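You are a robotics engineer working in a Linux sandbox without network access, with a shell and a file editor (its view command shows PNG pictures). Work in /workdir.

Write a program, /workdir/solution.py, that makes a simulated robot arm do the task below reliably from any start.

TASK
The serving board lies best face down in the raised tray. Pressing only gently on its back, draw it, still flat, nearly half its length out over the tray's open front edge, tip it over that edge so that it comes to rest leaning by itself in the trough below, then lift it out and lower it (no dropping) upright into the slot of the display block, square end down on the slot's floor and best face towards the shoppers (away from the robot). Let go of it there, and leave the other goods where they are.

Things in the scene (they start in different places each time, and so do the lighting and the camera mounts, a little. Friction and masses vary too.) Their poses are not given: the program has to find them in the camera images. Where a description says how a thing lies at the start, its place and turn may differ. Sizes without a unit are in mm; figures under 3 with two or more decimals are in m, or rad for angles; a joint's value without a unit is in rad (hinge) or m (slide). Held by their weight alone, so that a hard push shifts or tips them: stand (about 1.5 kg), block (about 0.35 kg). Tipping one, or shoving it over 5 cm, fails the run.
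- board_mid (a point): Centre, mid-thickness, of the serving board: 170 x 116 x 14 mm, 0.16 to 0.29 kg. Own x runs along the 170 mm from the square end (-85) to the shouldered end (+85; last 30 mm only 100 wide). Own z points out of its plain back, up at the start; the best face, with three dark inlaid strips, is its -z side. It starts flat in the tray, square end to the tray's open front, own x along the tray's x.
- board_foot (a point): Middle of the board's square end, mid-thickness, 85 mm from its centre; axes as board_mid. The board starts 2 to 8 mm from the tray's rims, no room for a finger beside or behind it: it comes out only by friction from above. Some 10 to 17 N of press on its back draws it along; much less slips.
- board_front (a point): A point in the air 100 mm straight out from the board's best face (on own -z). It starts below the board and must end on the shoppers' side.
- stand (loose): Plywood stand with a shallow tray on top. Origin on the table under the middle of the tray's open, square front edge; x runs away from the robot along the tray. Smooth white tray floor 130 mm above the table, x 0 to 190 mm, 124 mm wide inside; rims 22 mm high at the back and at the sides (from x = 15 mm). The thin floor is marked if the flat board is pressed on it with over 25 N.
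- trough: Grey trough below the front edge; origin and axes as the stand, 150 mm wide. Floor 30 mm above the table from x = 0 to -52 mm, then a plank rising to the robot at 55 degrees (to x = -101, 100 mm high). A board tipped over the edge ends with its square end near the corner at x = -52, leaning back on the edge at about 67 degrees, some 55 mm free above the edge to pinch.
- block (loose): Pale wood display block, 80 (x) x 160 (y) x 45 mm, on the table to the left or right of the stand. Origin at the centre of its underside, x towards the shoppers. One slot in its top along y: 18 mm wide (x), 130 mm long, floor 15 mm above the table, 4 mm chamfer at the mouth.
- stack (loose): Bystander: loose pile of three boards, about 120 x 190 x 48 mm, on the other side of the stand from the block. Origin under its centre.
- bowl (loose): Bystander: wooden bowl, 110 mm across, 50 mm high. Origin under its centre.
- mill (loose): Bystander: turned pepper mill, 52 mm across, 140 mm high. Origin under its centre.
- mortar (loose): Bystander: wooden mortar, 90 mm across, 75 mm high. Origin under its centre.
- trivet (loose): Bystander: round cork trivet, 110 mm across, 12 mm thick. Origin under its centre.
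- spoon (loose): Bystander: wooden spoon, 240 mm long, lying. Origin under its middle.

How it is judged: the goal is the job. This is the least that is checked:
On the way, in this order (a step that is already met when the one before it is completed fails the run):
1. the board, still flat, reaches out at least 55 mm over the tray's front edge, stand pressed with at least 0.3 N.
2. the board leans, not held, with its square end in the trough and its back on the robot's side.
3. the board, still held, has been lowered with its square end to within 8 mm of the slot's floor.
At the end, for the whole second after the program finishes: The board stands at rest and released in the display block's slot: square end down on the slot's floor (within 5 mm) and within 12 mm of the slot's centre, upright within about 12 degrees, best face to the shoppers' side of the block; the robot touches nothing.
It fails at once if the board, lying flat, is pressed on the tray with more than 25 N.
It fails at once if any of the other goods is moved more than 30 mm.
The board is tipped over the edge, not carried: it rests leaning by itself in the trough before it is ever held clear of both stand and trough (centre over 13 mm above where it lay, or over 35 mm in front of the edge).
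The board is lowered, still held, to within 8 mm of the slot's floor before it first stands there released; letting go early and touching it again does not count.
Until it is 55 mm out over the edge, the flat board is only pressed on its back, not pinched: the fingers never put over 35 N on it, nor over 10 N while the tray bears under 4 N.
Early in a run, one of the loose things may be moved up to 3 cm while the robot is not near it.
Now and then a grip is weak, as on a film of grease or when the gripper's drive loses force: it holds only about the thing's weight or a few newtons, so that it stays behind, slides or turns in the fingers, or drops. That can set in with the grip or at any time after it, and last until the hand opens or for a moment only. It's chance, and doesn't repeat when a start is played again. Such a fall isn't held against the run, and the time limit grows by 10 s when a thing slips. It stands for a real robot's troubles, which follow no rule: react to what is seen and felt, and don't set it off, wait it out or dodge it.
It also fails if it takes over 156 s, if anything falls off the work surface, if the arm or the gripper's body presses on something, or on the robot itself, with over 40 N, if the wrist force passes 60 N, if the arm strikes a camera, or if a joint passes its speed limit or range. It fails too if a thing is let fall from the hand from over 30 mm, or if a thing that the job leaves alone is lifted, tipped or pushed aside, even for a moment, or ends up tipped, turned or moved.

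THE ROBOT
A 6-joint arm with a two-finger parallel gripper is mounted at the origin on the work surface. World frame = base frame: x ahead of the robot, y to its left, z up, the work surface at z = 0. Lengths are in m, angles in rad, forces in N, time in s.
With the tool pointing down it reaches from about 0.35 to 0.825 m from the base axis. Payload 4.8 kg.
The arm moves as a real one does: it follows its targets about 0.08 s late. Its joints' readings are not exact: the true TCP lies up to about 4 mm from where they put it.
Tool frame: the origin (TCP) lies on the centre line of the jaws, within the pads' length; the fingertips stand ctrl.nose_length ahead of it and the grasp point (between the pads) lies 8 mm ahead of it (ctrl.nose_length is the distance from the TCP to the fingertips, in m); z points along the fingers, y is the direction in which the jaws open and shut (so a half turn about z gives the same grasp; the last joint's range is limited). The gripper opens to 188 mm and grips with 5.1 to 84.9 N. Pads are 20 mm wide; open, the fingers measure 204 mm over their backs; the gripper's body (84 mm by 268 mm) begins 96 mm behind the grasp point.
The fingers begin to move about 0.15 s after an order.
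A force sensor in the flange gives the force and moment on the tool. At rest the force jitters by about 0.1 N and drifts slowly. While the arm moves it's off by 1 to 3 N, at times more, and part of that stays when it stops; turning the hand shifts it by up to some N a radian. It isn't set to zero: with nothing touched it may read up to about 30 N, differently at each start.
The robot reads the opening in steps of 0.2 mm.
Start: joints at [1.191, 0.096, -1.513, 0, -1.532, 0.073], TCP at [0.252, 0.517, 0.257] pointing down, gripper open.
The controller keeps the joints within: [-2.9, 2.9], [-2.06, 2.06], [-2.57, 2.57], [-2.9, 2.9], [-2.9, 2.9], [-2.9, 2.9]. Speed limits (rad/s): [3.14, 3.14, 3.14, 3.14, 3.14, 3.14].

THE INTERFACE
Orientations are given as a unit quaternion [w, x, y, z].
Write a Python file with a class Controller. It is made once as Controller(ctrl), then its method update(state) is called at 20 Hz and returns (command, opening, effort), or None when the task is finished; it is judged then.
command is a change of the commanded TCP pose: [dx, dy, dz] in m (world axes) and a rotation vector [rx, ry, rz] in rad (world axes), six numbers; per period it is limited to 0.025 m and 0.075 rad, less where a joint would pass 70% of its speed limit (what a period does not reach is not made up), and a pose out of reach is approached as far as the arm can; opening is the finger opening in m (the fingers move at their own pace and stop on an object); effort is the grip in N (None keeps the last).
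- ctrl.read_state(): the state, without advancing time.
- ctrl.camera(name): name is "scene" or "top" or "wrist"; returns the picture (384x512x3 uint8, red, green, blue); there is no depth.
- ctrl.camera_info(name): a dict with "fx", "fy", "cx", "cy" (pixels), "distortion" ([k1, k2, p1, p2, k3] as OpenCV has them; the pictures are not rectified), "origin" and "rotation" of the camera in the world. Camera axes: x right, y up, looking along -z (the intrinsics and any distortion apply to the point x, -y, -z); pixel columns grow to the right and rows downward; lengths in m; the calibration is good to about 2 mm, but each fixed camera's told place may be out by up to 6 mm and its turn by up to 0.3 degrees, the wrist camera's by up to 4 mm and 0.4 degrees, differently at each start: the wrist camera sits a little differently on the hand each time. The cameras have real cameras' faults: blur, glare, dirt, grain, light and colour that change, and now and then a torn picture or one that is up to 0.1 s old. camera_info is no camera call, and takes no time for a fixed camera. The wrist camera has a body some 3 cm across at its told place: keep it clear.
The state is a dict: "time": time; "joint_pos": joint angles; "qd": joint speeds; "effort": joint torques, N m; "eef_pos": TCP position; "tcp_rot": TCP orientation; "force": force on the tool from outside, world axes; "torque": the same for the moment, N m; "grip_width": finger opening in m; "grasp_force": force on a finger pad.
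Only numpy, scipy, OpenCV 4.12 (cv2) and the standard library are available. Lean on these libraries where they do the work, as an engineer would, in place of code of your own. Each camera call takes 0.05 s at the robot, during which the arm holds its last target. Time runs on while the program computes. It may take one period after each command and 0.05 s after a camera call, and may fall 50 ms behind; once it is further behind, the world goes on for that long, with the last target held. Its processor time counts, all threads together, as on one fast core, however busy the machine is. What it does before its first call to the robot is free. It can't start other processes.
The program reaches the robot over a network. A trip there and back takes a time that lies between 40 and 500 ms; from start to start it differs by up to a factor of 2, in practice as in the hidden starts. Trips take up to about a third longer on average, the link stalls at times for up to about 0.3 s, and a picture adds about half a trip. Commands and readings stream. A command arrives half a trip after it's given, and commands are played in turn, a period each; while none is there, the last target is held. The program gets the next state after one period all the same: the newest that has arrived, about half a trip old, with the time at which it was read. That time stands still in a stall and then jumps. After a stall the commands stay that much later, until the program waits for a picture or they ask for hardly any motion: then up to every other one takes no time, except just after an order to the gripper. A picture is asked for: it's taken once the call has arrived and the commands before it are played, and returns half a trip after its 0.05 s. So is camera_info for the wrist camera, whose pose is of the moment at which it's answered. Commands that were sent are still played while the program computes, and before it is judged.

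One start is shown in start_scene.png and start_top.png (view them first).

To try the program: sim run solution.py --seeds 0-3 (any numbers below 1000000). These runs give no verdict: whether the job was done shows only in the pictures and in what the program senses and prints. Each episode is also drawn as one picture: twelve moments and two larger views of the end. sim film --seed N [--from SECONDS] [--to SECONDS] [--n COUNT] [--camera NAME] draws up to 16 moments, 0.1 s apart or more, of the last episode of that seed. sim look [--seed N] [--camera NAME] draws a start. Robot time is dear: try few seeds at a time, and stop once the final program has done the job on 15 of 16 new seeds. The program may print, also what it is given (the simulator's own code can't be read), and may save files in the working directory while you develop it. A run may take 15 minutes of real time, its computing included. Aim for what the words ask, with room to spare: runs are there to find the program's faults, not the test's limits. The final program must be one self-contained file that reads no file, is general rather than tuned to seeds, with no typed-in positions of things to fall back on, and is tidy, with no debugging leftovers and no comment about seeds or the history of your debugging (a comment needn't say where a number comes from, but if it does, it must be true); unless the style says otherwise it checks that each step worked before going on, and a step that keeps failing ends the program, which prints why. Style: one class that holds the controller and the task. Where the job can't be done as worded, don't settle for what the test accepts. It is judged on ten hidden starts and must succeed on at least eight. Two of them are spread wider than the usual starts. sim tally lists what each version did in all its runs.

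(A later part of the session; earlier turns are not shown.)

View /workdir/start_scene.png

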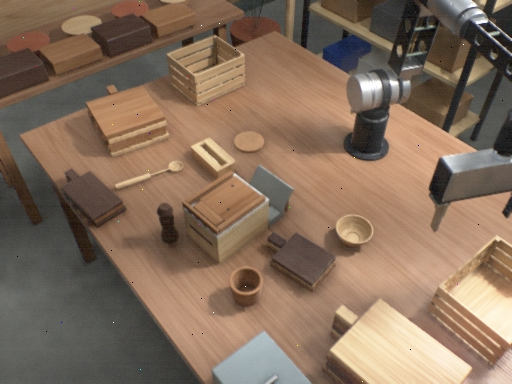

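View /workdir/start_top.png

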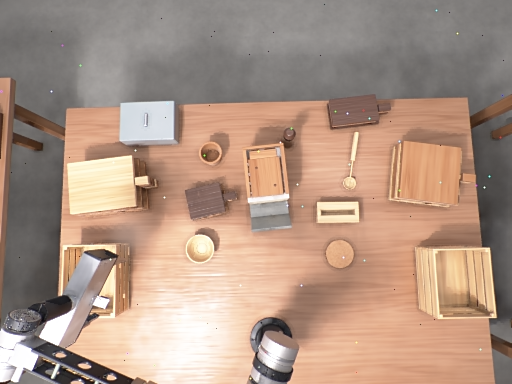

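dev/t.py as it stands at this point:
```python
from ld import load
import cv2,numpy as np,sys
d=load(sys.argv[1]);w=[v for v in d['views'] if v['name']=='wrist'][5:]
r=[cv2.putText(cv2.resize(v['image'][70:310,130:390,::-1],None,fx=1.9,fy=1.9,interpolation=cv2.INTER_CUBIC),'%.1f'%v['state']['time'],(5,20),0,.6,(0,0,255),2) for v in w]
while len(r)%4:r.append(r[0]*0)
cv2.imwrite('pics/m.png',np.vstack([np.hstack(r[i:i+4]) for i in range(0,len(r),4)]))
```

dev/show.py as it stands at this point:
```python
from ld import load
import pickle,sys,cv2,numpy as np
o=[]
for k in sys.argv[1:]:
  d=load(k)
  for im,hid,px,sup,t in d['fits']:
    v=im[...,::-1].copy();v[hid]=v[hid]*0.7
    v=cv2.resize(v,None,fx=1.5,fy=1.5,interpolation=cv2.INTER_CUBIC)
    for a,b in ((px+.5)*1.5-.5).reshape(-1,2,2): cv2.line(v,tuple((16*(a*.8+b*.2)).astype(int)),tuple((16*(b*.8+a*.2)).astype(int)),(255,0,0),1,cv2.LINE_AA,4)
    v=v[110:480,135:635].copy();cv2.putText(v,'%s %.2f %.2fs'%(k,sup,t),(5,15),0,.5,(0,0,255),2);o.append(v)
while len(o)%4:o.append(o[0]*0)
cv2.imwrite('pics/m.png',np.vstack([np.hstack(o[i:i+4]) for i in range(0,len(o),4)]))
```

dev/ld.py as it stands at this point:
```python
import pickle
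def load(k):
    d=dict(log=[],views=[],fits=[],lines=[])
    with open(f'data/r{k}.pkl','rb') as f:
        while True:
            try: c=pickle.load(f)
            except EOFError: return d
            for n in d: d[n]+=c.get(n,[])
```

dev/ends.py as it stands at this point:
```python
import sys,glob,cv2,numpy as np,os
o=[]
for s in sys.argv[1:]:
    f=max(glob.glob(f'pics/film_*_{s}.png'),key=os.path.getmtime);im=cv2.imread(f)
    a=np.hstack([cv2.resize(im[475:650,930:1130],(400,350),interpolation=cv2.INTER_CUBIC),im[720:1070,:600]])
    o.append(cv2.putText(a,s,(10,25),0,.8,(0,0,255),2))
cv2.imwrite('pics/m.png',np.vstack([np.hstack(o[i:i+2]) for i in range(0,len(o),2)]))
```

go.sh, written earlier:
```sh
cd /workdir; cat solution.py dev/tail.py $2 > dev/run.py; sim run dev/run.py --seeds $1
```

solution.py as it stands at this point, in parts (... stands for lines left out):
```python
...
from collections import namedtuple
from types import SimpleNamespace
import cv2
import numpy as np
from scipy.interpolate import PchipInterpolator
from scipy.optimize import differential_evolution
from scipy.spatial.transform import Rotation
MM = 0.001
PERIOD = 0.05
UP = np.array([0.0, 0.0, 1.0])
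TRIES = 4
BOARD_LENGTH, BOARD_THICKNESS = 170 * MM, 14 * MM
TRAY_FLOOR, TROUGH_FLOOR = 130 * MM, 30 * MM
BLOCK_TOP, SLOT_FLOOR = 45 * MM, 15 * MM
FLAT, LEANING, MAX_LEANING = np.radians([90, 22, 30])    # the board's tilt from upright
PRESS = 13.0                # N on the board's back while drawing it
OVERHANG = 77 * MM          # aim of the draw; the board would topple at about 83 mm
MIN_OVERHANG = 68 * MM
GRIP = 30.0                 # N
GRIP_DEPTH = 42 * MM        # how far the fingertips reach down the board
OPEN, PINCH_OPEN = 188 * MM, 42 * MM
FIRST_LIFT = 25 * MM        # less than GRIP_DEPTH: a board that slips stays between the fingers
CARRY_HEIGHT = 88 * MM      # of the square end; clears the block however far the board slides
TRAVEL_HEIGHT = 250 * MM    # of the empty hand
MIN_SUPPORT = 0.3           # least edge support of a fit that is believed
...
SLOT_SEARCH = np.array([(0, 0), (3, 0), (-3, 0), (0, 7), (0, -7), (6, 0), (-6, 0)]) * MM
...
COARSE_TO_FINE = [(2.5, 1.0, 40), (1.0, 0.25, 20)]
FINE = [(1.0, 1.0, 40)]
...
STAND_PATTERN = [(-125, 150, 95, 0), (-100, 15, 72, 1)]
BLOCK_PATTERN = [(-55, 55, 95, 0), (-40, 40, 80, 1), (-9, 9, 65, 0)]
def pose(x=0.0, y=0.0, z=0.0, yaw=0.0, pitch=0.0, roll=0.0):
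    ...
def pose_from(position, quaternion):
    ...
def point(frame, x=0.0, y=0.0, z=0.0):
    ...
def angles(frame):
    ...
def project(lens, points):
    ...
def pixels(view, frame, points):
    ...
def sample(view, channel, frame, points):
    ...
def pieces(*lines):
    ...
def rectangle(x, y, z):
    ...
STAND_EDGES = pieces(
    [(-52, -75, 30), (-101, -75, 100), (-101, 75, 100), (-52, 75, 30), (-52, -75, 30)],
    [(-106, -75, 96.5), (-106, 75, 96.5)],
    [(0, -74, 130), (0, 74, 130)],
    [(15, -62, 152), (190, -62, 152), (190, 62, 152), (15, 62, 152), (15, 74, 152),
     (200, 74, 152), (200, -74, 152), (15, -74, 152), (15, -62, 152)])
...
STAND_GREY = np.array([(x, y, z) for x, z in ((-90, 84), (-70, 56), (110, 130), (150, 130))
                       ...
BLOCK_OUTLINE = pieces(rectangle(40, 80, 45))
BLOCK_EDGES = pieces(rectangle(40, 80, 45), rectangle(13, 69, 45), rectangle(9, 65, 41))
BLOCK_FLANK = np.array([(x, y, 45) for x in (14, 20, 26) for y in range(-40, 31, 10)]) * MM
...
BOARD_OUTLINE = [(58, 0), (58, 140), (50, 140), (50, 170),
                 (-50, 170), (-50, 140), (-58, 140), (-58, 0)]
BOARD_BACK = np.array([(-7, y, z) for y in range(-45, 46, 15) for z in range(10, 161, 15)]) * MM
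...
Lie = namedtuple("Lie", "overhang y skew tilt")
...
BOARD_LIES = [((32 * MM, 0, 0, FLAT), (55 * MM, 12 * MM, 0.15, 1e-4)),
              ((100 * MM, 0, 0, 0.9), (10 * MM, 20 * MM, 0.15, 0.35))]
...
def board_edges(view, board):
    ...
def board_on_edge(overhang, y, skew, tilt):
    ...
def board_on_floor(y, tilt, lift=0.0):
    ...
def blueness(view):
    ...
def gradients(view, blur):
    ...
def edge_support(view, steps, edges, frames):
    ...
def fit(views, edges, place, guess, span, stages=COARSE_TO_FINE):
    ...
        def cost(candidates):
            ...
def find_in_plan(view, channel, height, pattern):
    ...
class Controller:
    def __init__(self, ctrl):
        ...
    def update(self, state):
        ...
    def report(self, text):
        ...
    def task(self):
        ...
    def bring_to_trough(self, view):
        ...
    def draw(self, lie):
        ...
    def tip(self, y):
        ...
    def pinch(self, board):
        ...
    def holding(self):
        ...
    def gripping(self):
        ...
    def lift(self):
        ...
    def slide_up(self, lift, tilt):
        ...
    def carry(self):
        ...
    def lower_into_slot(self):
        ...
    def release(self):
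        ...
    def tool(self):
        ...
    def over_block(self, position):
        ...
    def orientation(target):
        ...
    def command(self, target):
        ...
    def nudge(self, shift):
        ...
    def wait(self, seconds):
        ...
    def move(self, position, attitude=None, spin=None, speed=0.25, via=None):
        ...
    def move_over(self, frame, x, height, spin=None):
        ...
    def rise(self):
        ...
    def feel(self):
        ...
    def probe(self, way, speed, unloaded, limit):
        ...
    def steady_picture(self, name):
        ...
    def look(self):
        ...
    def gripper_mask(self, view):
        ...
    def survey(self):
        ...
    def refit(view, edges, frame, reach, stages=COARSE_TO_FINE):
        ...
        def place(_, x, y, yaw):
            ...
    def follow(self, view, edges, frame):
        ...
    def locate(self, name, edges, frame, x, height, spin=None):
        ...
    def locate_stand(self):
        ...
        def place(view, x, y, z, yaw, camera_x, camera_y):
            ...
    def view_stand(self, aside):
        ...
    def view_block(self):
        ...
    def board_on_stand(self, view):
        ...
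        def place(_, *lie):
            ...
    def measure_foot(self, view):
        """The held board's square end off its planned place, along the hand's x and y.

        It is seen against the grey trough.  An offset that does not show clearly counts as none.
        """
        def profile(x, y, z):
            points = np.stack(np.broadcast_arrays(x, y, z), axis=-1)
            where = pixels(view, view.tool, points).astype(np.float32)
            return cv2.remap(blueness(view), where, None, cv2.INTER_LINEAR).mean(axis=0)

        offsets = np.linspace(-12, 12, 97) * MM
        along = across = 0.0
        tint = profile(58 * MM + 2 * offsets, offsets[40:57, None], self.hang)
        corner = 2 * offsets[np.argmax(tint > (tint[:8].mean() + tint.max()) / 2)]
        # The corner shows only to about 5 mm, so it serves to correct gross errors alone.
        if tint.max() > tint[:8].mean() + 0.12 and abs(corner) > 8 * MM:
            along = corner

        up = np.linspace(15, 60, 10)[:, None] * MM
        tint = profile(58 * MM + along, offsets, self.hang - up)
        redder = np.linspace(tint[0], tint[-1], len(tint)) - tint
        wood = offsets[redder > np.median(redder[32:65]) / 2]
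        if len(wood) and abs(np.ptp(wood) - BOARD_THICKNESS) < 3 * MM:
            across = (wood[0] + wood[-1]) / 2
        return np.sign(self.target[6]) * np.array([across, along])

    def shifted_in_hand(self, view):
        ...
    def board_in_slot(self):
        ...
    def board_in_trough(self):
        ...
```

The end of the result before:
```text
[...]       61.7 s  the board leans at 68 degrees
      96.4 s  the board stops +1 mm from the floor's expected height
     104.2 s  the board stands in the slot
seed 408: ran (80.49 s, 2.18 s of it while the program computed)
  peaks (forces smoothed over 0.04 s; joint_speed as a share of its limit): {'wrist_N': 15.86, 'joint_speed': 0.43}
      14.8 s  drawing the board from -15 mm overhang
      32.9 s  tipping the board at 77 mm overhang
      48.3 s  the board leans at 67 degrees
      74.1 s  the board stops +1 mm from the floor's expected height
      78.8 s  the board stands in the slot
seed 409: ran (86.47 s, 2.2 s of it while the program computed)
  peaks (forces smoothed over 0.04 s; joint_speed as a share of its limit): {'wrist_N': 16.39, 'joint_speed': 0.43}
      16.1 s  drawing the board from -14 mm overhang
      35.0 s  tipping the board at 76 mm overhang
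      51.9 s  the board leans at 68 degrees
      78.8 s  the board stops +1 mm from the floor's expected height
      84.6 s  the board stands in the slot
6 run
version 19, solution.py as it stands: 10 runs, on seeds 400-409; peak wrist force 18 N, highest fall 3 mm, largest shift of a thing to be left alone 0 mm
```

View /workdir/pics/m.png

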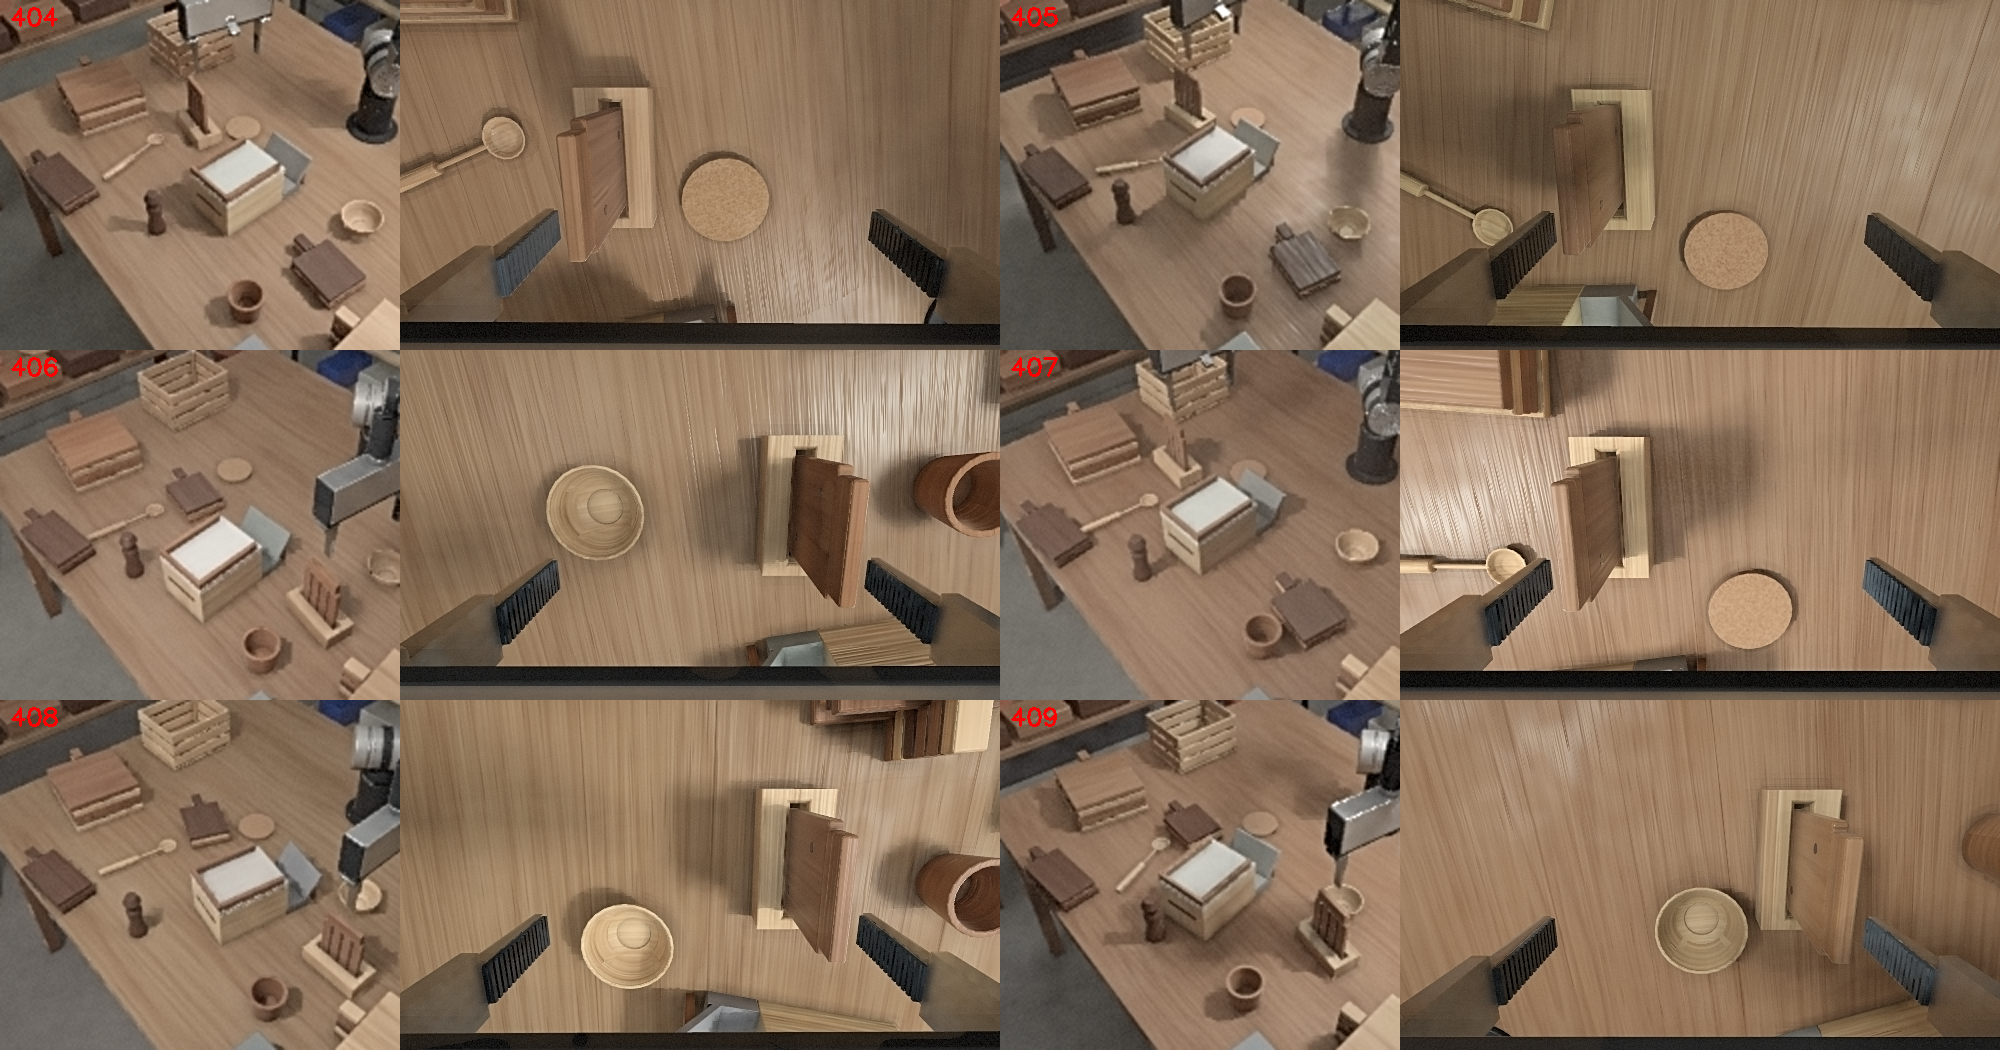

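```bash
cd /workdir; bash dev/go.sh 405 dev/inj5.py; python3 dev/t.py 20; cp pics/m.png pics/a.png; python3 dev/show.py 20
```

View /workdir/pics/a.png

```text
seed 405: ran (99.93 s, 1.94 s of it while the program computed)
  peaks (forces smoothed over 0.04 s; joint_speed as a share of its limit): {'wrist_N': 15.62, 'joint_speed': 0.43}
  printed:
    /workdir/data/r20.pkl
      17.9 s  drawing the board from -16 mm overhang
          follow [0. 0. 0.] 0.50 0.50
      36.4 s  tipping the board at 76 mm overhang
          follow [0. 0. 0.] 0.50 0.50
      51.8 s  the board leans at 67 degrees
          match [0.626  0.9601 0.604 ]
          foot [-0.0015  0.0105]
          follow [0. 0. 0.] 0.53 0.53
      73.7 s  the board stops +29 mm from the floor's expected height
      78.8 s  the board stops +28 mm from the floor's expected height
      83.1 s  the board stops +28 mm from the floor's expected height
      93.1 s  the board stops +0 mm from the floor's expected height
      98.0 s  the board stands in the slot
    pictures 25 looks 9
seed 405 drawn, picture: /workdir/pics/film_40_405.png
1 run
```

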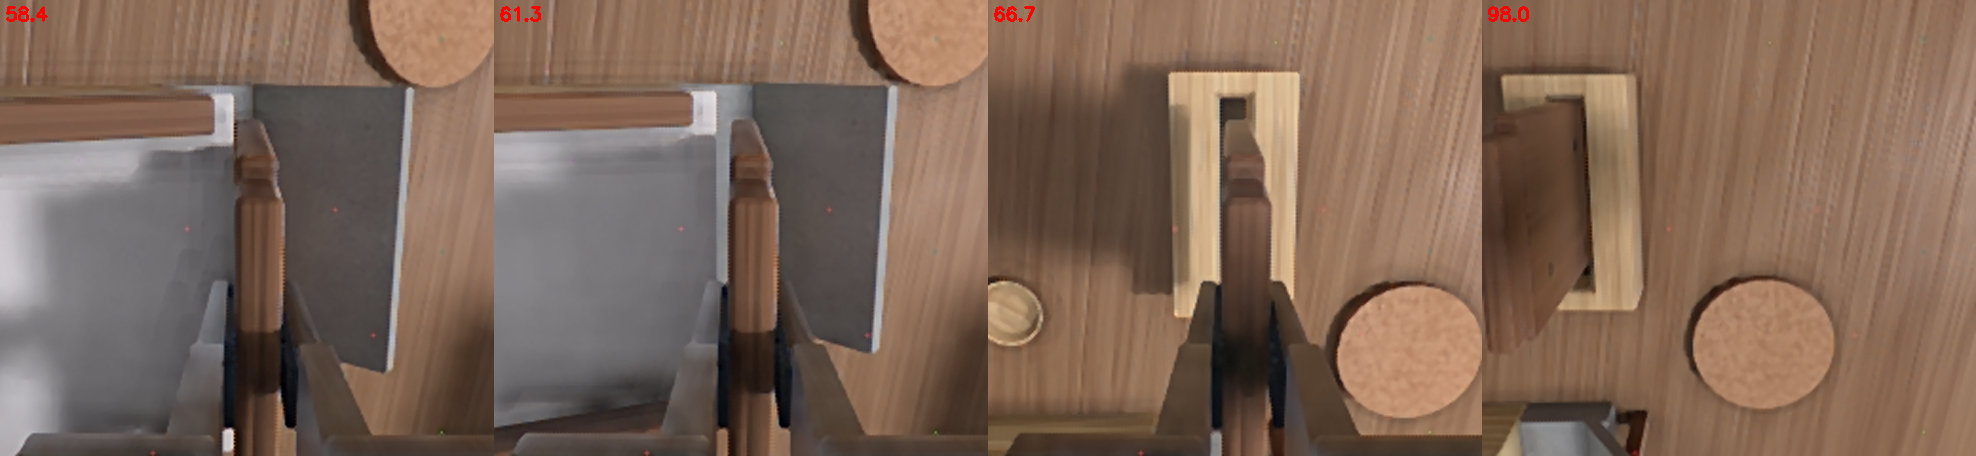

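```bash
cd /workdir; cat > dev/off15.py <<'E'
import sys;sys.path.insert(0,'dev')
exec(open('solution.py').read())
from ld import load
np.set_printoptions(precision=1,suppress=True,linewidth=200)
def V(v): return SimpleNamespace(image=v['image'].astype(np.float32),**v['view'])
off=np.linspace(-12,12,97)*MM
for k,i in ((6,6),(7,6),(9,6),(10,6),(11,6),(12,9),(13,6),(15,9),(16,6),(17,6),(18,6),(19,9),(20,6)):
    W=[v for v in load(k)['views'] if v['name']=='wrist'];o=[]
    for d in (0,.018):
        v=V(W[i]);v.tool=v.tool@pose(d)
        P=np.stack(np.broadcast_arrays(58*MM+2*off,off[40:57,None],.147),-1)
        t=cv2.remap(blueness(v),pixels(v,v.tool,P).astype(np.float32),None,cv2.INTER_LINEAR).mean(0);w=t[:8].mean()
        o.append(np.array([2e3*off[np.argmax(t>w+f*(t.max()-w))] for f in (.5,.65,.75,.85)]));o.append(round(float(t.max()-w),2))
    print(k,*o)
E
python3 dev/off15.py
```

```text
6 [-13.5 -12.  -11.5 -11. ] 0.38 [-24. -24. -24. -24.] 0.0
7 [1.  2.  2.5 4. ] 0.32 [-16.5 -15.5 -15.  -13.5] 0.26
9 [-4.  -1.   0.   0.5] 0.6 [-18.  -17.5 -17.  -16.5] 0.3
10 [3.  4.  4.5 5. ] 0.39 [-14.  -13.5 -13.  -13. ] 0.26
11 [0.  1.5 2.  3. ] 0.54 [-16.5 -16.  -15.  -14.5] 0.35
12 [-2.  -1.  -0.5  0. ] 0.5 [-18.5 -18.  -18.  -17.5] 0.26
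13 [1.  1.5 1.5 2.5] 0.46 [-16.5 -16.5 -16.  -15. ] 0.34
15 [-5.   0.   0.5  1. ] 0.58 [-17.5 -17.  -17.  -15. ] 0.28
16 [-3.  -0.5  0.   0.5] 0.52 [-18.  -17.5 -17.5 -17. ] 0.26
17 [-5.5 -0.5  0.   0.5] 0.55 [-18.  -17.5 -17.5 -17. ] 0.26
18 [-2.  -0.5  0.   0.5] 0.57 [-18.5 -17.5 -17.5 -17. ] 0.32
19 [0.  0.5 1.  1.5] 0.49 [-17.  -16.5 -16.5 -16. ] 0.29
20 [-10.5  -2.   -1.5  -1. ] 0.56 [-19.  -19.  -17.5 -17. ] 0.22
```

```bash
cd /workdir; python3 - <<'E'
s=open('solution.py').read()
def rep(a,b):
    global s
    assert a in s,a
    s=s.replace(a,b)
rep("tint > (tint[:8].mean() + tint.max()) / 2)]","tint > 0.3 * tint[:8].mean() + 0.7 * tint.max())]")
rep("abs(corner) > 8 * MM","abs(corner) > 10 * MM")
open('solution.py','w').write(s)
E
awk 'length>100' solution.py; sed -n '/def tip/,/def slide_up/p;/def lower_into/,/def release/p;/def measure_foot/,$p' solution.py | head -150; sim run solution.py --seeds 500-505 | grep -v "drawn\|printed"; python3 dev/ends.py 500 501 502 503 504 505; sim tally | tail -1
```

View /workdir/pics/m.png

```text
    def tip(self, y):
        """Push the overhanging part down until the board slides into the trough."""
        self.opening = 0.0
        above = point(self.stand, -40 * MM, y, TRAY_FLOOR + 22 * MM + self.nose)
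        yield from self.move(above, via=above + 30 * MM * UP, speed=0.1)
        unloaded = yield from self.feel()
        yield from self.probe(-42 * MM * UP, 15 * MM, unloaded, 4.0)
        yield from self.rise()

    def pinch(self, board):
        """Grip the free end across its thickness; returns whether the grip is firm."""
        # In the slot the board may lean either way, so the fingers open wider for it.
        self.opening = OPEN / 2 if self.over_block(point(board)) else PINCH_OPEN
        hand = board @ pose(z=self.hang)
        yield from self.move(point(hand, z=GRIP_DEPTH + 25 * MM), angles(hand), speed=0.12)
        yield from self.wait(0.4)
        yield from self.move(point(hand), speed=0.08)
        yield from self.wait(0.3)
        self.opening = 0.0
        for _ in range(50):
            yield from self.wait(PERIOD)
            if self.gripping():
                return True
        self.report("no firm grip on the board")
        return False

    def holding(self):
        return abs(self.state["grip_width"] - BOARD_THICKNESS) < 3 * MM

    def gripping(self):
        return self.holding() and self.state["grasp_force"] > 0.7 * GRIP

    def lift(self):
        """Lift the board a little; if it slips, set it down again.  Returns whether it is up."""
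        self.grip_view = yield from self.look()
        if self.over_block(self.target):
            yield from self.move(self.target[:3] + FIRST_LIFT * UP, speed=0.06)
        else:
            yield from self.slide_up(FIRST_LIFT, np.radians(18))
        view = yield from self.look()
        if self.gripping() and not self.shifted_in_hand(view):
            if not self.over_block(self.target):
                self.foot_offset = self.measure_foot(view)
            return True
        self.report("the board slipped while being lifted")
        if self.holding():
            unloaded = yield from self.feel()
            way = -FIRST_LIFT * pose(*self.target[:6])[:3, 2]
            yield from self.probe(way, 6 * MM, unloaded, 3.0)
        return False

    def slide_up(self, lift, tilt):
    def lower_into_slot(self):
        """Lower the board until it bears on the slot's floor; False if it fell on the way."""
        view = yield from self.look()
        if not self.holding():
            return False
        self.block = self.follow(view, BLOCK_EDGES, self.block)
        # The slot leaves 2 mm either side.  The outline places it best: the board hides none
        # of the long sides, and they are not shaded unevenly like the mouth.
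        self.block, _ = self.refit(view, BLOCK_OUTLINE, self.block, 4 * MM, FINE)
        yield from self.carry()
        slot = self.block @ pose(*-self.foot_offset, SLOT_FLOOR + self.hang)
        # Down to this height the floor cannot be met, however far the board has slid.
        height = GRIP_DEPTH
        for attempt, (across, along) in enumerate(SLOT_SEARCH):
            yield from self.move(point(slot, across, along, height), speed=0.06)
            unloaded = yield from self.feel()
            if self.holding():
                yield from self.probe(-(height + 9 * MM) * UP, 5 * MM, unloaded, 3.0)
            if not self.holding():
                return False
            height = self.state["eef_pos"][2] - slot[2, 3]
            yield from self.move(np.r_[self.target[:2], slot[2, 3] + height + 0.5 * MM])
            self.report(f"the board stops {height / MM:+.0f} mm from the floor's expected height")
            # A stop near the height of the mouth is the floor only if the board has slid, and
            # that is believed only after trying to all four sides.
            if height < 20 * MM:
                return True
            if attempt >= 4 and self.shifted_in_hand((yield from self.look())):
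                self.report("the board seems to have slid; taking this for the floor")
                return True
            height += 3 * MM
            yield from self.move(np.r_[self.target[:2], slot[2, 3] + height])
        raise RuntimeError("the board does not go into the slot")

    def release(self):
    def measure_foot(self, view):
        """The held board's square end off its planned place, along the hand's x and y.

        It is seen against the grey trough.  An offset that does not show clearly counts as none.
        """
        def profile(x, y, z):
            points = np.stack(np.broadcast_arrays(x, y, z), axis=-1)
            where = pixels(view, view.tool, points).astype(np.float32)
            return cv2.remap(blueness(view), where, None, cv2.INTER_LINEAR).mean(axis=0)

        offsets = np.linspace(-12, 12, 97) * MM
        along = across = 0.0
        tint = profile(58 * MM + 2 * offsets, offsets[40:57, None], self.hang)
        corner = 2 * offsets[np.argmax(tint > 0.3 * tint[:8].mean() + 0.7 * tint.max())]
        # The corner shows only to about 5 mm, so it serves to correct gross errors alone.
        if tint.max() > tint[:8].mean() + 0.12 and abs(corner) > 10 * MM:
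            along = corner

        up = np.linspace(15, 60, 10)[:, None] * MM
        tint = profile(58 * MM + along, offsets, self.hang - up)
        redder = np.linspace(tint[0], tint[-1], len(tint)) - tint
        wood = offsets[redder > np.median(redder[32:65]) / 2]
        if len(wood) and abs(np.ptp(wood) - BOARD_THICKNESS) < 3 * MM:
            across = (wood[0] + wood[-1]) / 2
        return np.sign(self.target[6]) * np.array([across, along])

    def shifted_in_hand(self, view):
        """Whether the held board's shoulder is seen elsewhere than when it was gripped."""
        corners = [(x, y, z - self.hang) for x, z in ((58 * MM, 120 * MM), (44 * MM, BOARD_LENGTH))
                   for y in (-4 * MM, 4 * MM)]
        outline = pixels(view, view.tool, np.multiply(corners, (1, 1, -1))).round().astype(int)
        (left, top), (right, bottom) = outline.min(axis=0), outline.max(axis=0)
        old, new = (np.gradient(np.log(each.image[:, left:right] + 20).mean(axis=(1, 2)))
                    for each in (self.grip_view, view))
        match = cv2.matchTemplate(new[top - 1:bottom + 1, None], old[top:bottom, None],
                                  cv2.TM_CCOEFF_NORMED)
        return match.max() < 0.77

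    def board_in_slot(self):
        """Whether, seen from the robot's side, the reddish board hides half the pale block."""
        self.block, view = yield from self.locate(
            "block", BLOCK_EDGES, self.block, -105 * MM, TRAVEL_HEIGHT)
        redness = np.log(view.image[..., 0] + 20) - np.log(view.image[..., 1] + 20)
        near, far = (sample(view, redness, self.block, BLOCK_FLANK * (side, 1, 1))
                     for side in (-1, 1))
        return np.percentile(far, 25) > np.median(near) + 0.04

    def board_in_trough(self):
        """The pose of a board that was left or fell in the trough."""
        for aside in (0, 35 * MM):
            lie = self.board_on_stand((yield from self.view_stand(aside)))
            if lie is not None and lie.tilt < MAX_LEANING:
                return self.stand @ board_on_floor(lie.y, lie.tilt)
        raise RuntimeError("the board is lost: neither in the slot nor leaning on the tray's edge")
seed 500: ran (100.95 s, 2.15 s of it while the program computed)
  peaks (forces smoothed over 0.04 s; joint_speed as a share of its limit): {'wrist_N': 16.63, 'joint_speed': 0.43}
      17.8 s  drawing the board from -17 mm overhang
      38.7 s  tipping the board at 77 mm overhang
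      59.0 s  the board leans at 68 degrees
      92.1 s  the board stops +1 mm from the floor's expected height
      99.2 s  the board stands in the slot
seed 501: ran (76.26 s, 2.13 s of it while the program computed)
  peaks (forces smoothed over 0.04 s; joint_speed as a share of its limit): {'wrist_N': 15.64, 'joint_speed': 0.44}
      12.9 s  drawing the board from -17 mm overhang
      31.3 s  tipping the board at 76 mm overhang
      45.8 s  the board leans at 71 degrees
      70.0 s  the board stops +3 mm from the floor's expected height
      74.6 s  the board stands in the slot
seed 502: ran (84.07 s, 1.99 s of it while the program computed)
  peaks (forces smoothed over 0.04 s; joint_speed as a share of its limit): {'wrist_N': 16.53, 'joint_speed': 0.43}
      15.0 s  drawing the board from -16 mm overhang
      34.5 s  tipping the board at 77 mm overhang
      50.2 s  the board leans at 67 degrees
      77.2 s  the board stops -3 mm from the floor's expected height
      82.3 s  the board stands in the slot
seed 503: ran (73.08 s, 2.0 s of it while the program computed)
  peaks (forces smoothed over 0.04 s; joint_speed as a share of its limit): {'wrist_N': 15.69, 'joint_speed': 0.43}
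      11.2 s  drawing the board from -16 mm overhang
      28.7 s  tipping the board at 77 mm overhang
      43.1 s  the board leans at 68 degrees
      67.1 s  the board stops +1 mm from the floor's expected height
      71.4 s  the board stands in the slot
seed 504: ran (78.58 s, 2.03 s of it while the program computed)
  peaks (forces smoothed over 0.04 s; joint_speed as a share of its limit): {'wrist_N': 16.83, 'joint_speed': 0.44}
      14.9 s  drawing the board from -15 mm overhang
      33.2 s  tipping the board at 76 mm overhang
      47.7 s  the board leans at 67 degrees
      72.5 s  the board stops +1 mm from the floor's expected height
      76.9 s  the board stands in the slot
seed 505: ran (80.46 s, 2.03 s of it while the program computed)
  peaks (forces smoothed over 0.04 s; joint_speed as a share of its limit): {'wrist_N': 16.53, 'joint_speed': 0.43}
      13.9 s  drawing the board from -15 mm overhang
      32.2 s  tipping the board at 77 mm overhang
      47.6 s  the board leans at 67 degrees
      73.9 s  the board stops +0 mm from the floor's expected height
      78.7 s  the board stands in the slot
6 run
version 21, solution.py as it stands: 6 runs, on seeds 500-505; peak wrist force 17 N, highest fall 3 mm, largest shift of a thing to be left alone 0 mm
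```

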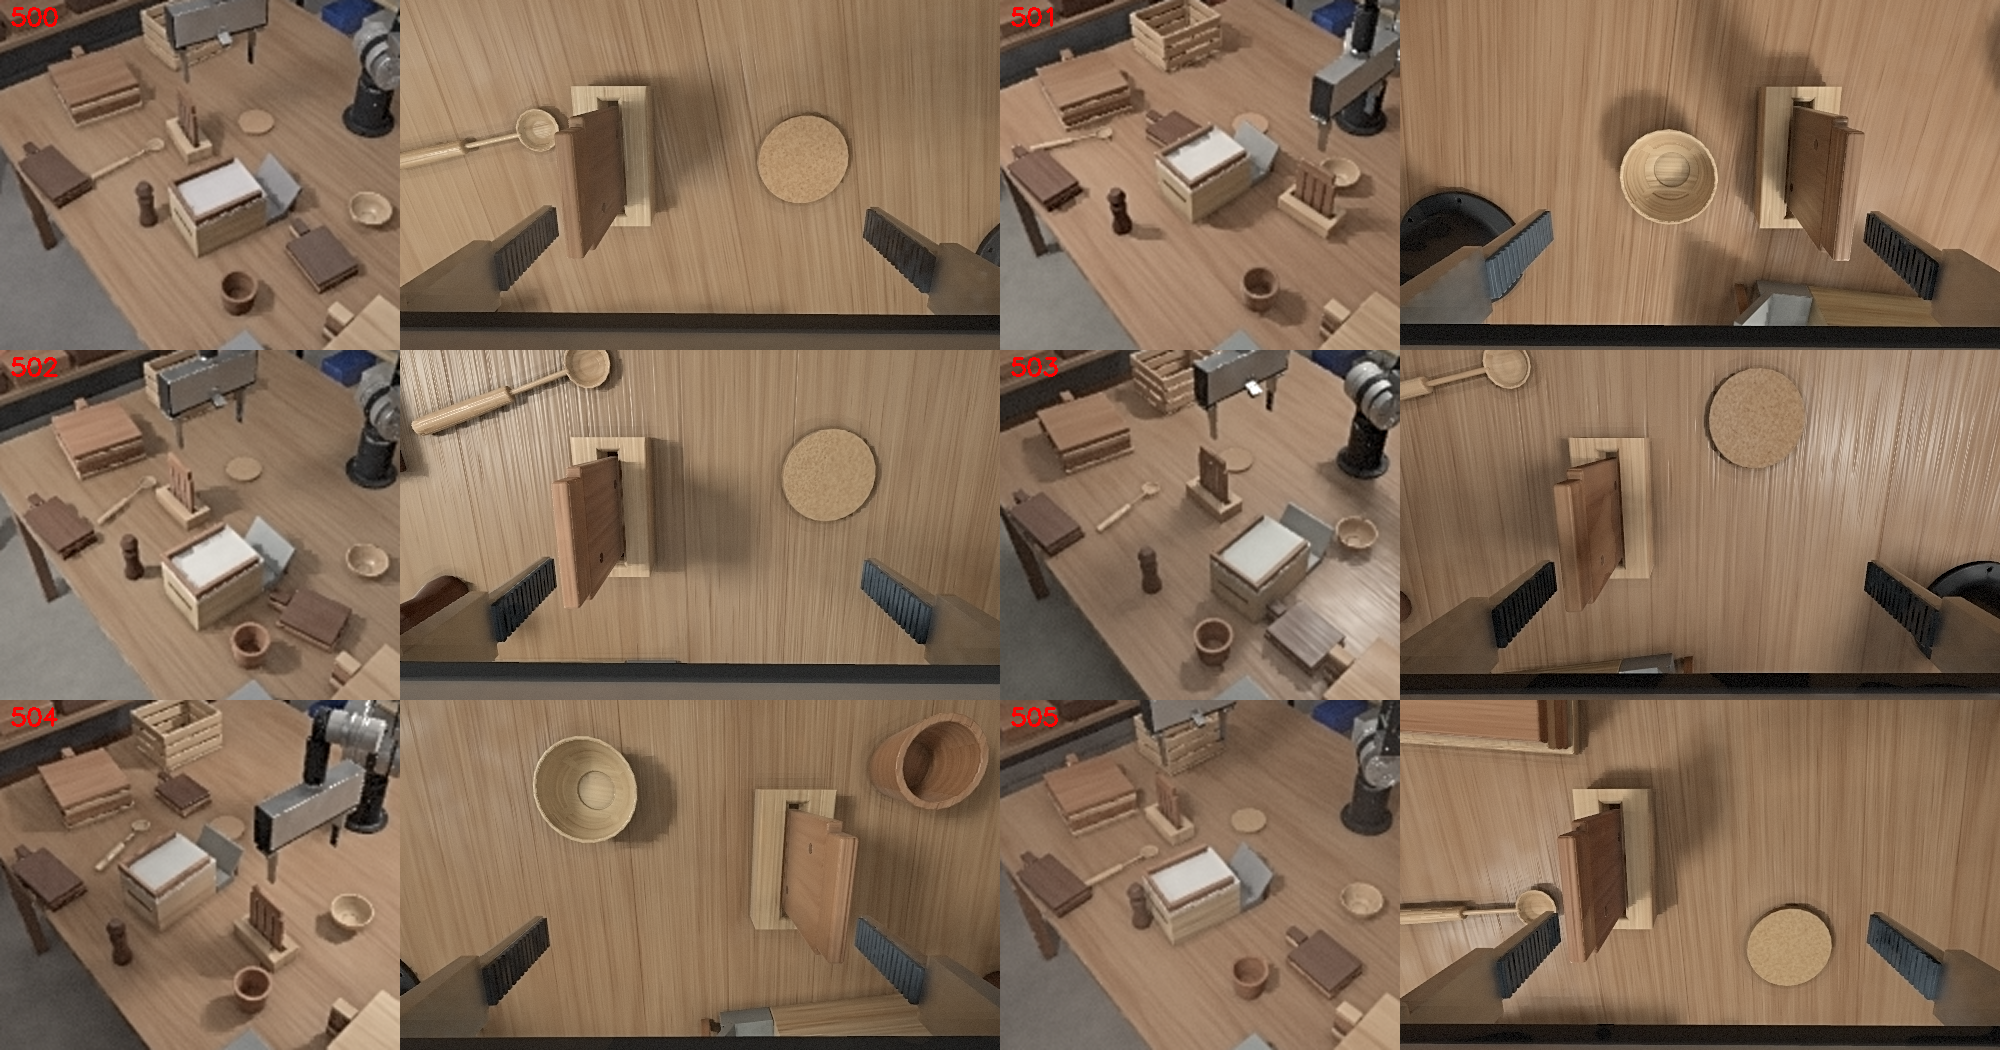

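```bash
cd /workdir; sim run solution.py --seeds 506-509 | grep -v "drawn\|printed"; python3 dev/ends.py 506 507 508 509; sim tally | tail -1
```

View /workdir/pics/m.png

```text
seed 506: ran (115.33 s, 2.73 s of it while the program computed)
  peaks (forces smoothed over 0.04 s; joint_speed as a share of its limit): {'wrist_N': 15.56, 'joint_speed': 0.46}
      16.1 s  drawing the board from -18 mm overhang
      35.9 s  tipping the board at 78 mm overhang
      53.9 s  the board leans at 67 degrees
      65.9 s  the board slipped while being lifted
     107.3 s  the board stops +1 mm from the floor's expected height
     113.7 s  the board stands in the slot
seed 507: ran (80.74 s, 2.08 s of it while the program computed)
  peaks (forces smoothed over 0.04 s; joint_speed as a share of its limit): {'wrist_N': 16.61, 'joint_speed': 0.43}
      13.3 s  drawing the board from -13 mm overhang
      31.5 s  tipping the board at 76 mm overhang
      47.2 s  the board leans at 68 degrees
      74.1 s  the board stops +1 mm from the floor's expected height
      78.9 s  the board stands in the slot
seed 508: ran (92.69 s, 3.32 s of it while the program computed)
  peaks (forces smoothed over 0.04 s; joint_speed as a share of its limit): {'wrist_N': 17.1, 'joint_speed': 0.43}
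      15.0 s  drawing the board from -16 mm overhang
      33.9 s  tipping the board at 73 mm overhang
      50.4 s  the board leans at 68 degrees
      77.8 s  the board stops +1 mm from the floor's expected height
      90.5 s  stopping: the board is lost: neither in the slot nor leaning on the tray's edge
seed 509: ran (85.38 s, 2.02 s of it while the program computed)
  peaks (forces smoothed over 0.04 s; joint_speed as a share of its limit): {'wrist_N': 15.35, 'joint_speed': 0.43}
      15.4 s  drawing the board from -15 mm overhang
      35.2 s  tipping the board at 76 mm overhang
      50.9 s  the board leans at 68 degrees
      77.7 s  the board stops +1 mm from the floor's expected height
      83.6 s  the board stands in the slot
4 run
version 21, solution.py as it stands: 10 runs, on seeds 500-509; peak wrist force 17 N, highest fall 3 mm, largest shift of a thing to be left alone 0 mm
```

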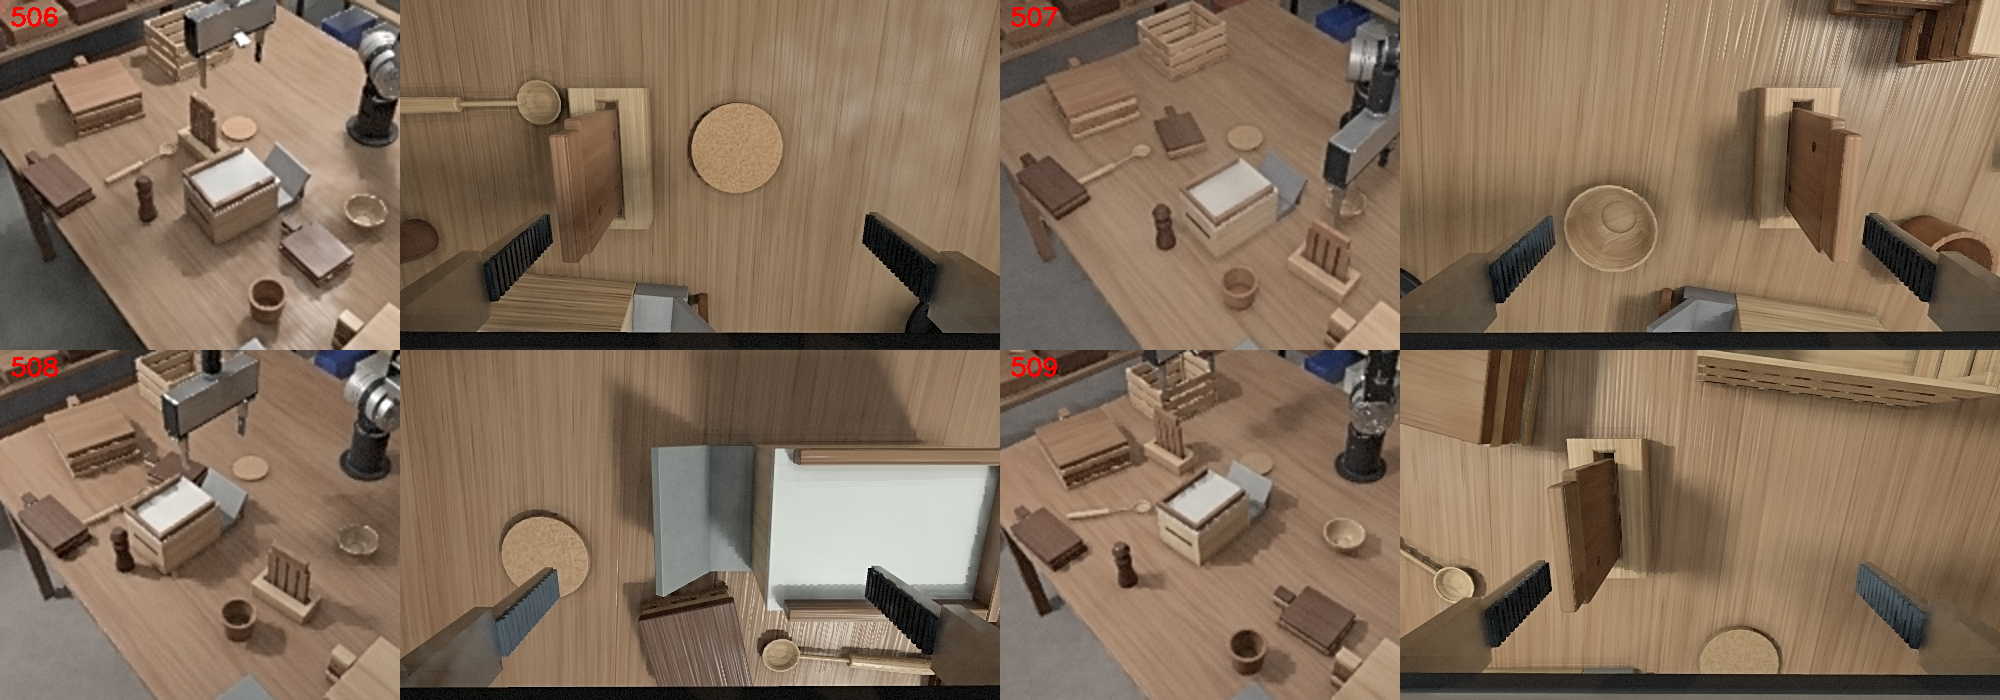

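```bash
cd /workdir && sim run solution.py --seeds 510-515 | grep -v "drawn\|printed"; python3 dev/ends.py 510 511 512 513 514 515; sim tally | tail -3
```

```text
seed 510: ran (75.6 s, 2.08 s of it while the program computed)
  peaks (forces smoothed over 0.04 s; joint_speed as a share of its limit): {'wrist_N': 15.53, 'joint_speed': 0.43}
      11.6 s  drawing the board from -16 mm overhang
      29.2 s  tipping the board at 77 mm overhang
      44.6 s  the board leans at 68 degrees
      69.6 s  the board stops +1 mm from the floor's expected height
      74.0 s  the board stands in the slot
seed 511: ran (78.58 s, 2.25 s of it while the program computed)
  peaks (forces smoothed over 0.04 s; joint_speed as a share of its limit): {'wrist_N': 15.68, 'joint_speed': 0.44}
      12.9 s  drawing the board from -15 mm overhang
      31.2 s  tipping the board at 79 mm overhang
      47.1 s  the board leans at 68 degrees
      72.3 s  the board stops +1 mm from the floor's expected height
      76.9 s  the board stands in the slot
seed 512: ran (77.44 s, 2.33 s of it while the program computed)
  peaks (forces smoothed over 0.04 s; joint_speed as a share of its limit): {'wrist_N': 16.89, 'joint_speed': 0.43}
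      13.2 s  drawing the board from -17 mm overhang
      31.5 s  tipping the board at 76 mm overhang
      45.8 s  the board leans at 68 degrees
      70.5 s  the board stops +1 mm from the floor's expected height
      75.8 s  the board stands in the slot
seed 513: ran (99.02 s, 2.19 s of it while the program computed)
  peaks (forces smoothed over 0.04 s; joint_speed as a share of its limit): {'wrist_N': 16.53, 'joint_speed': 0.43}
      18.3 s  drawing the board from -16 mm overhang
      39.0 s  tipping the board at 76 mm overhang
      57.9 s  the board leans at 67 degrees
      90.2 s  the board stops +1 mm from the floor's expected height
      97.3 s  the board stands in the slot
seed 514: ran (81.47 s, 2.16 s of it while the program computed)
  peaks (forces smoothed over 0.04 s; joint_speed as a share of its limit): {'wrist_N': 16.27, 'joint_speed': 0.43}
      13.9 s  drawing the board from -17 mm overhang
      32.7 s  tipping the board at 77 mm overhang
      48.2 s  the board leans at 67 degrees
      74.1 s  the board stops +1 mm from the floor's expected height
      79.7 s  the board stands in the slot
seed 515: ran (82.41 s, 2.11 s of it while the program computed)
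  peaks (forces smoothed over 0.04 s; joint_speed as a share of its limit): {'wrist_N': 15.24, 'joint_speed': 0.44}
      14.0 s  drawing the board from -16 mm overhang
      33.4 s  tipping the board at 77 mm overhang
      49.1 s  the board leans at 68 degrees
      74.8 s  the board stops +1 mm from the floor's expected height
      80.6 s  the board stands in the slot
6 run
version 19, solution.py: 10 runs, on seeds 400-409; peak wrist force 18 N, highest fall 3 mm, largest shift of a thing to be left alone 0 mm
version 20, dev/run.py: 1 runs, on seeds 405; peak wrist force 16 N, highest fall 2 mm, largest shift of a thing to be left alone 0 mm
version 21, solution.py as it stands: 16 runs, on seeds 500-515; peak wrist force 17 N, highest fall 3 mm, largest shift of a thing to be left alone 0 mm
```

View /workdir/pics/m.png

```bash
cd /workdir && sim tally; grep -n "open(\|seed\|pickle\|imwrite\|^import\|^from\|^class" solution.py; wc -l solution.py
```

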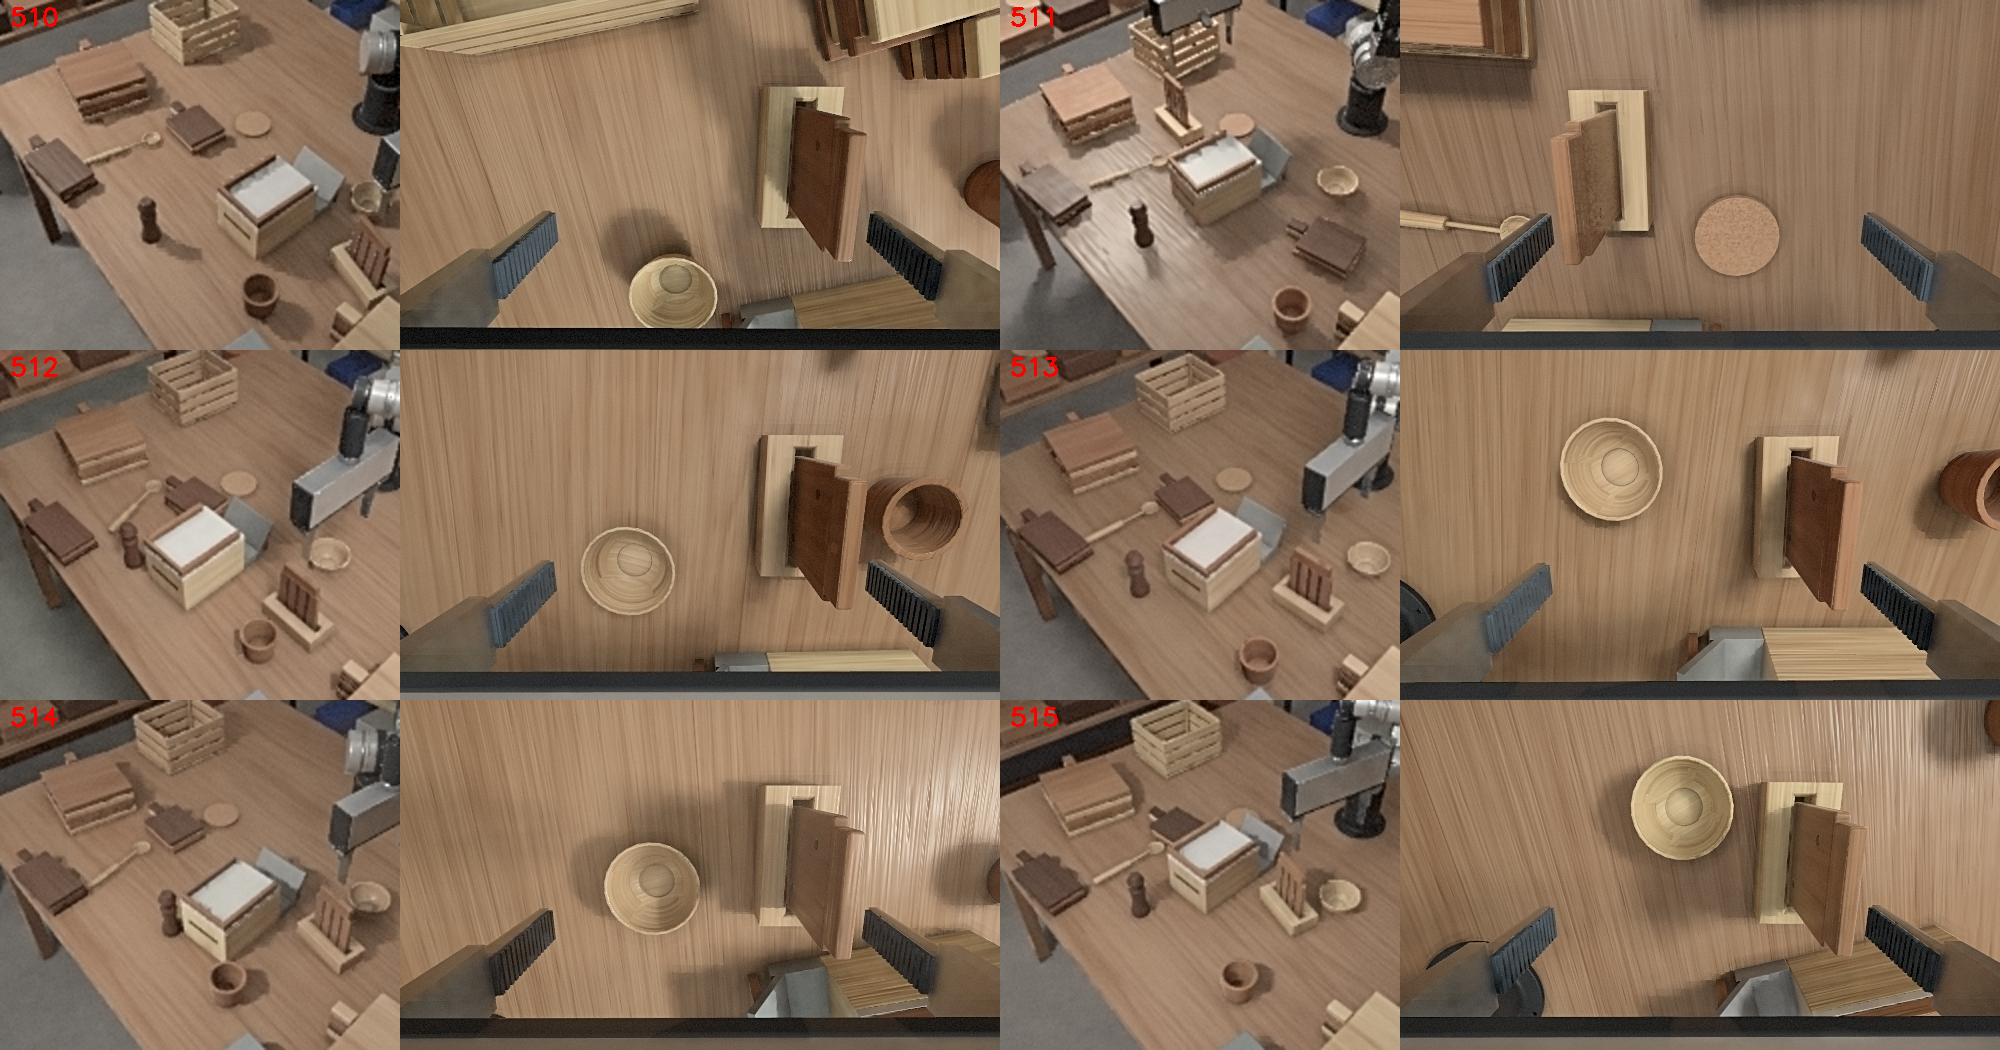

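```text
versions 1-9: 14 runs
version 10, dev/run.py: 1 runs, on seeds 104; peak wrist force 18 N, highest fall 49 mm, largest shift of a thing to be left alone 0 mm
version 11, dev/run.py: 1 runs, on seeds 105; peak wrist force 17 N, highest fall 30 mm, largest shift of a thing to be left alone 0 mm
version 12, dev/run.py: 1 runs, on seeds 105; peak wrist force 17 N, highest fall 35 mm, largest shift of a thing to be left alone 0 mm
version 13, solution.py: 4 runs, on seeds 200-203; peak wrist force 18 N, highest fall 37 mm, largest shift of a thing to be left alone 10 mm
version 14, dev/run.py: 1 runs, on seeds 203; peak wrist force 16 N, highest fall 35 mm, largest shift of a thing to be left alone 10 mm
version 15, dev/run.py: 1 runs, on seeds 203; peak wrist force 17 N, highest fall 3 mm, largest shift of a thing to be left alone 0 mm
version 16, dev/run.py: 1 runs, on seeds 106; peak wrist force 16 N, highest fall 2 mm, largest shift of a thing to be left alone 0 mm
version 17, solution.py: 4 runs, on seeds 300-303; peak wrist force 17 N, highest fall 2 mm, largest shift of a thing to be left alone 0 mm
version 18, dev/run.py: 1 runs, on seeds 300; peak wrist force 18 N, highest fall 3 mm, largest shift of a thing to be left alone 0 mm
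version 19, solution.py: 10 runs, on seeds 400-409; peak wrist force 18 N, highest fall 3 mm, largest shift of a thing to be left alone 0 mm
version 20, dev/run.py: 1 runs, on seeds 405; peak wrist force 16 N, highest fall 2 mm, largest shift of a thing to be left alone 0 mm
version 21, solution.py as it stands: 16 runs, on seeds 500-515; peak wrist force 17 N, highest fall 3 mm, largest shift of a thing to be left alone 0 mm
7:from collections import namedtuple
8:from types import SimpleNamespace
10:import cv2
11:import numpy as np
12:from scipy.interpolate import PchipInterpolator
13:from scipy.optimize import differential_evolution
14:from scipy.spatial.transform import Rotation
238:class Controller:
707 solution.py
```

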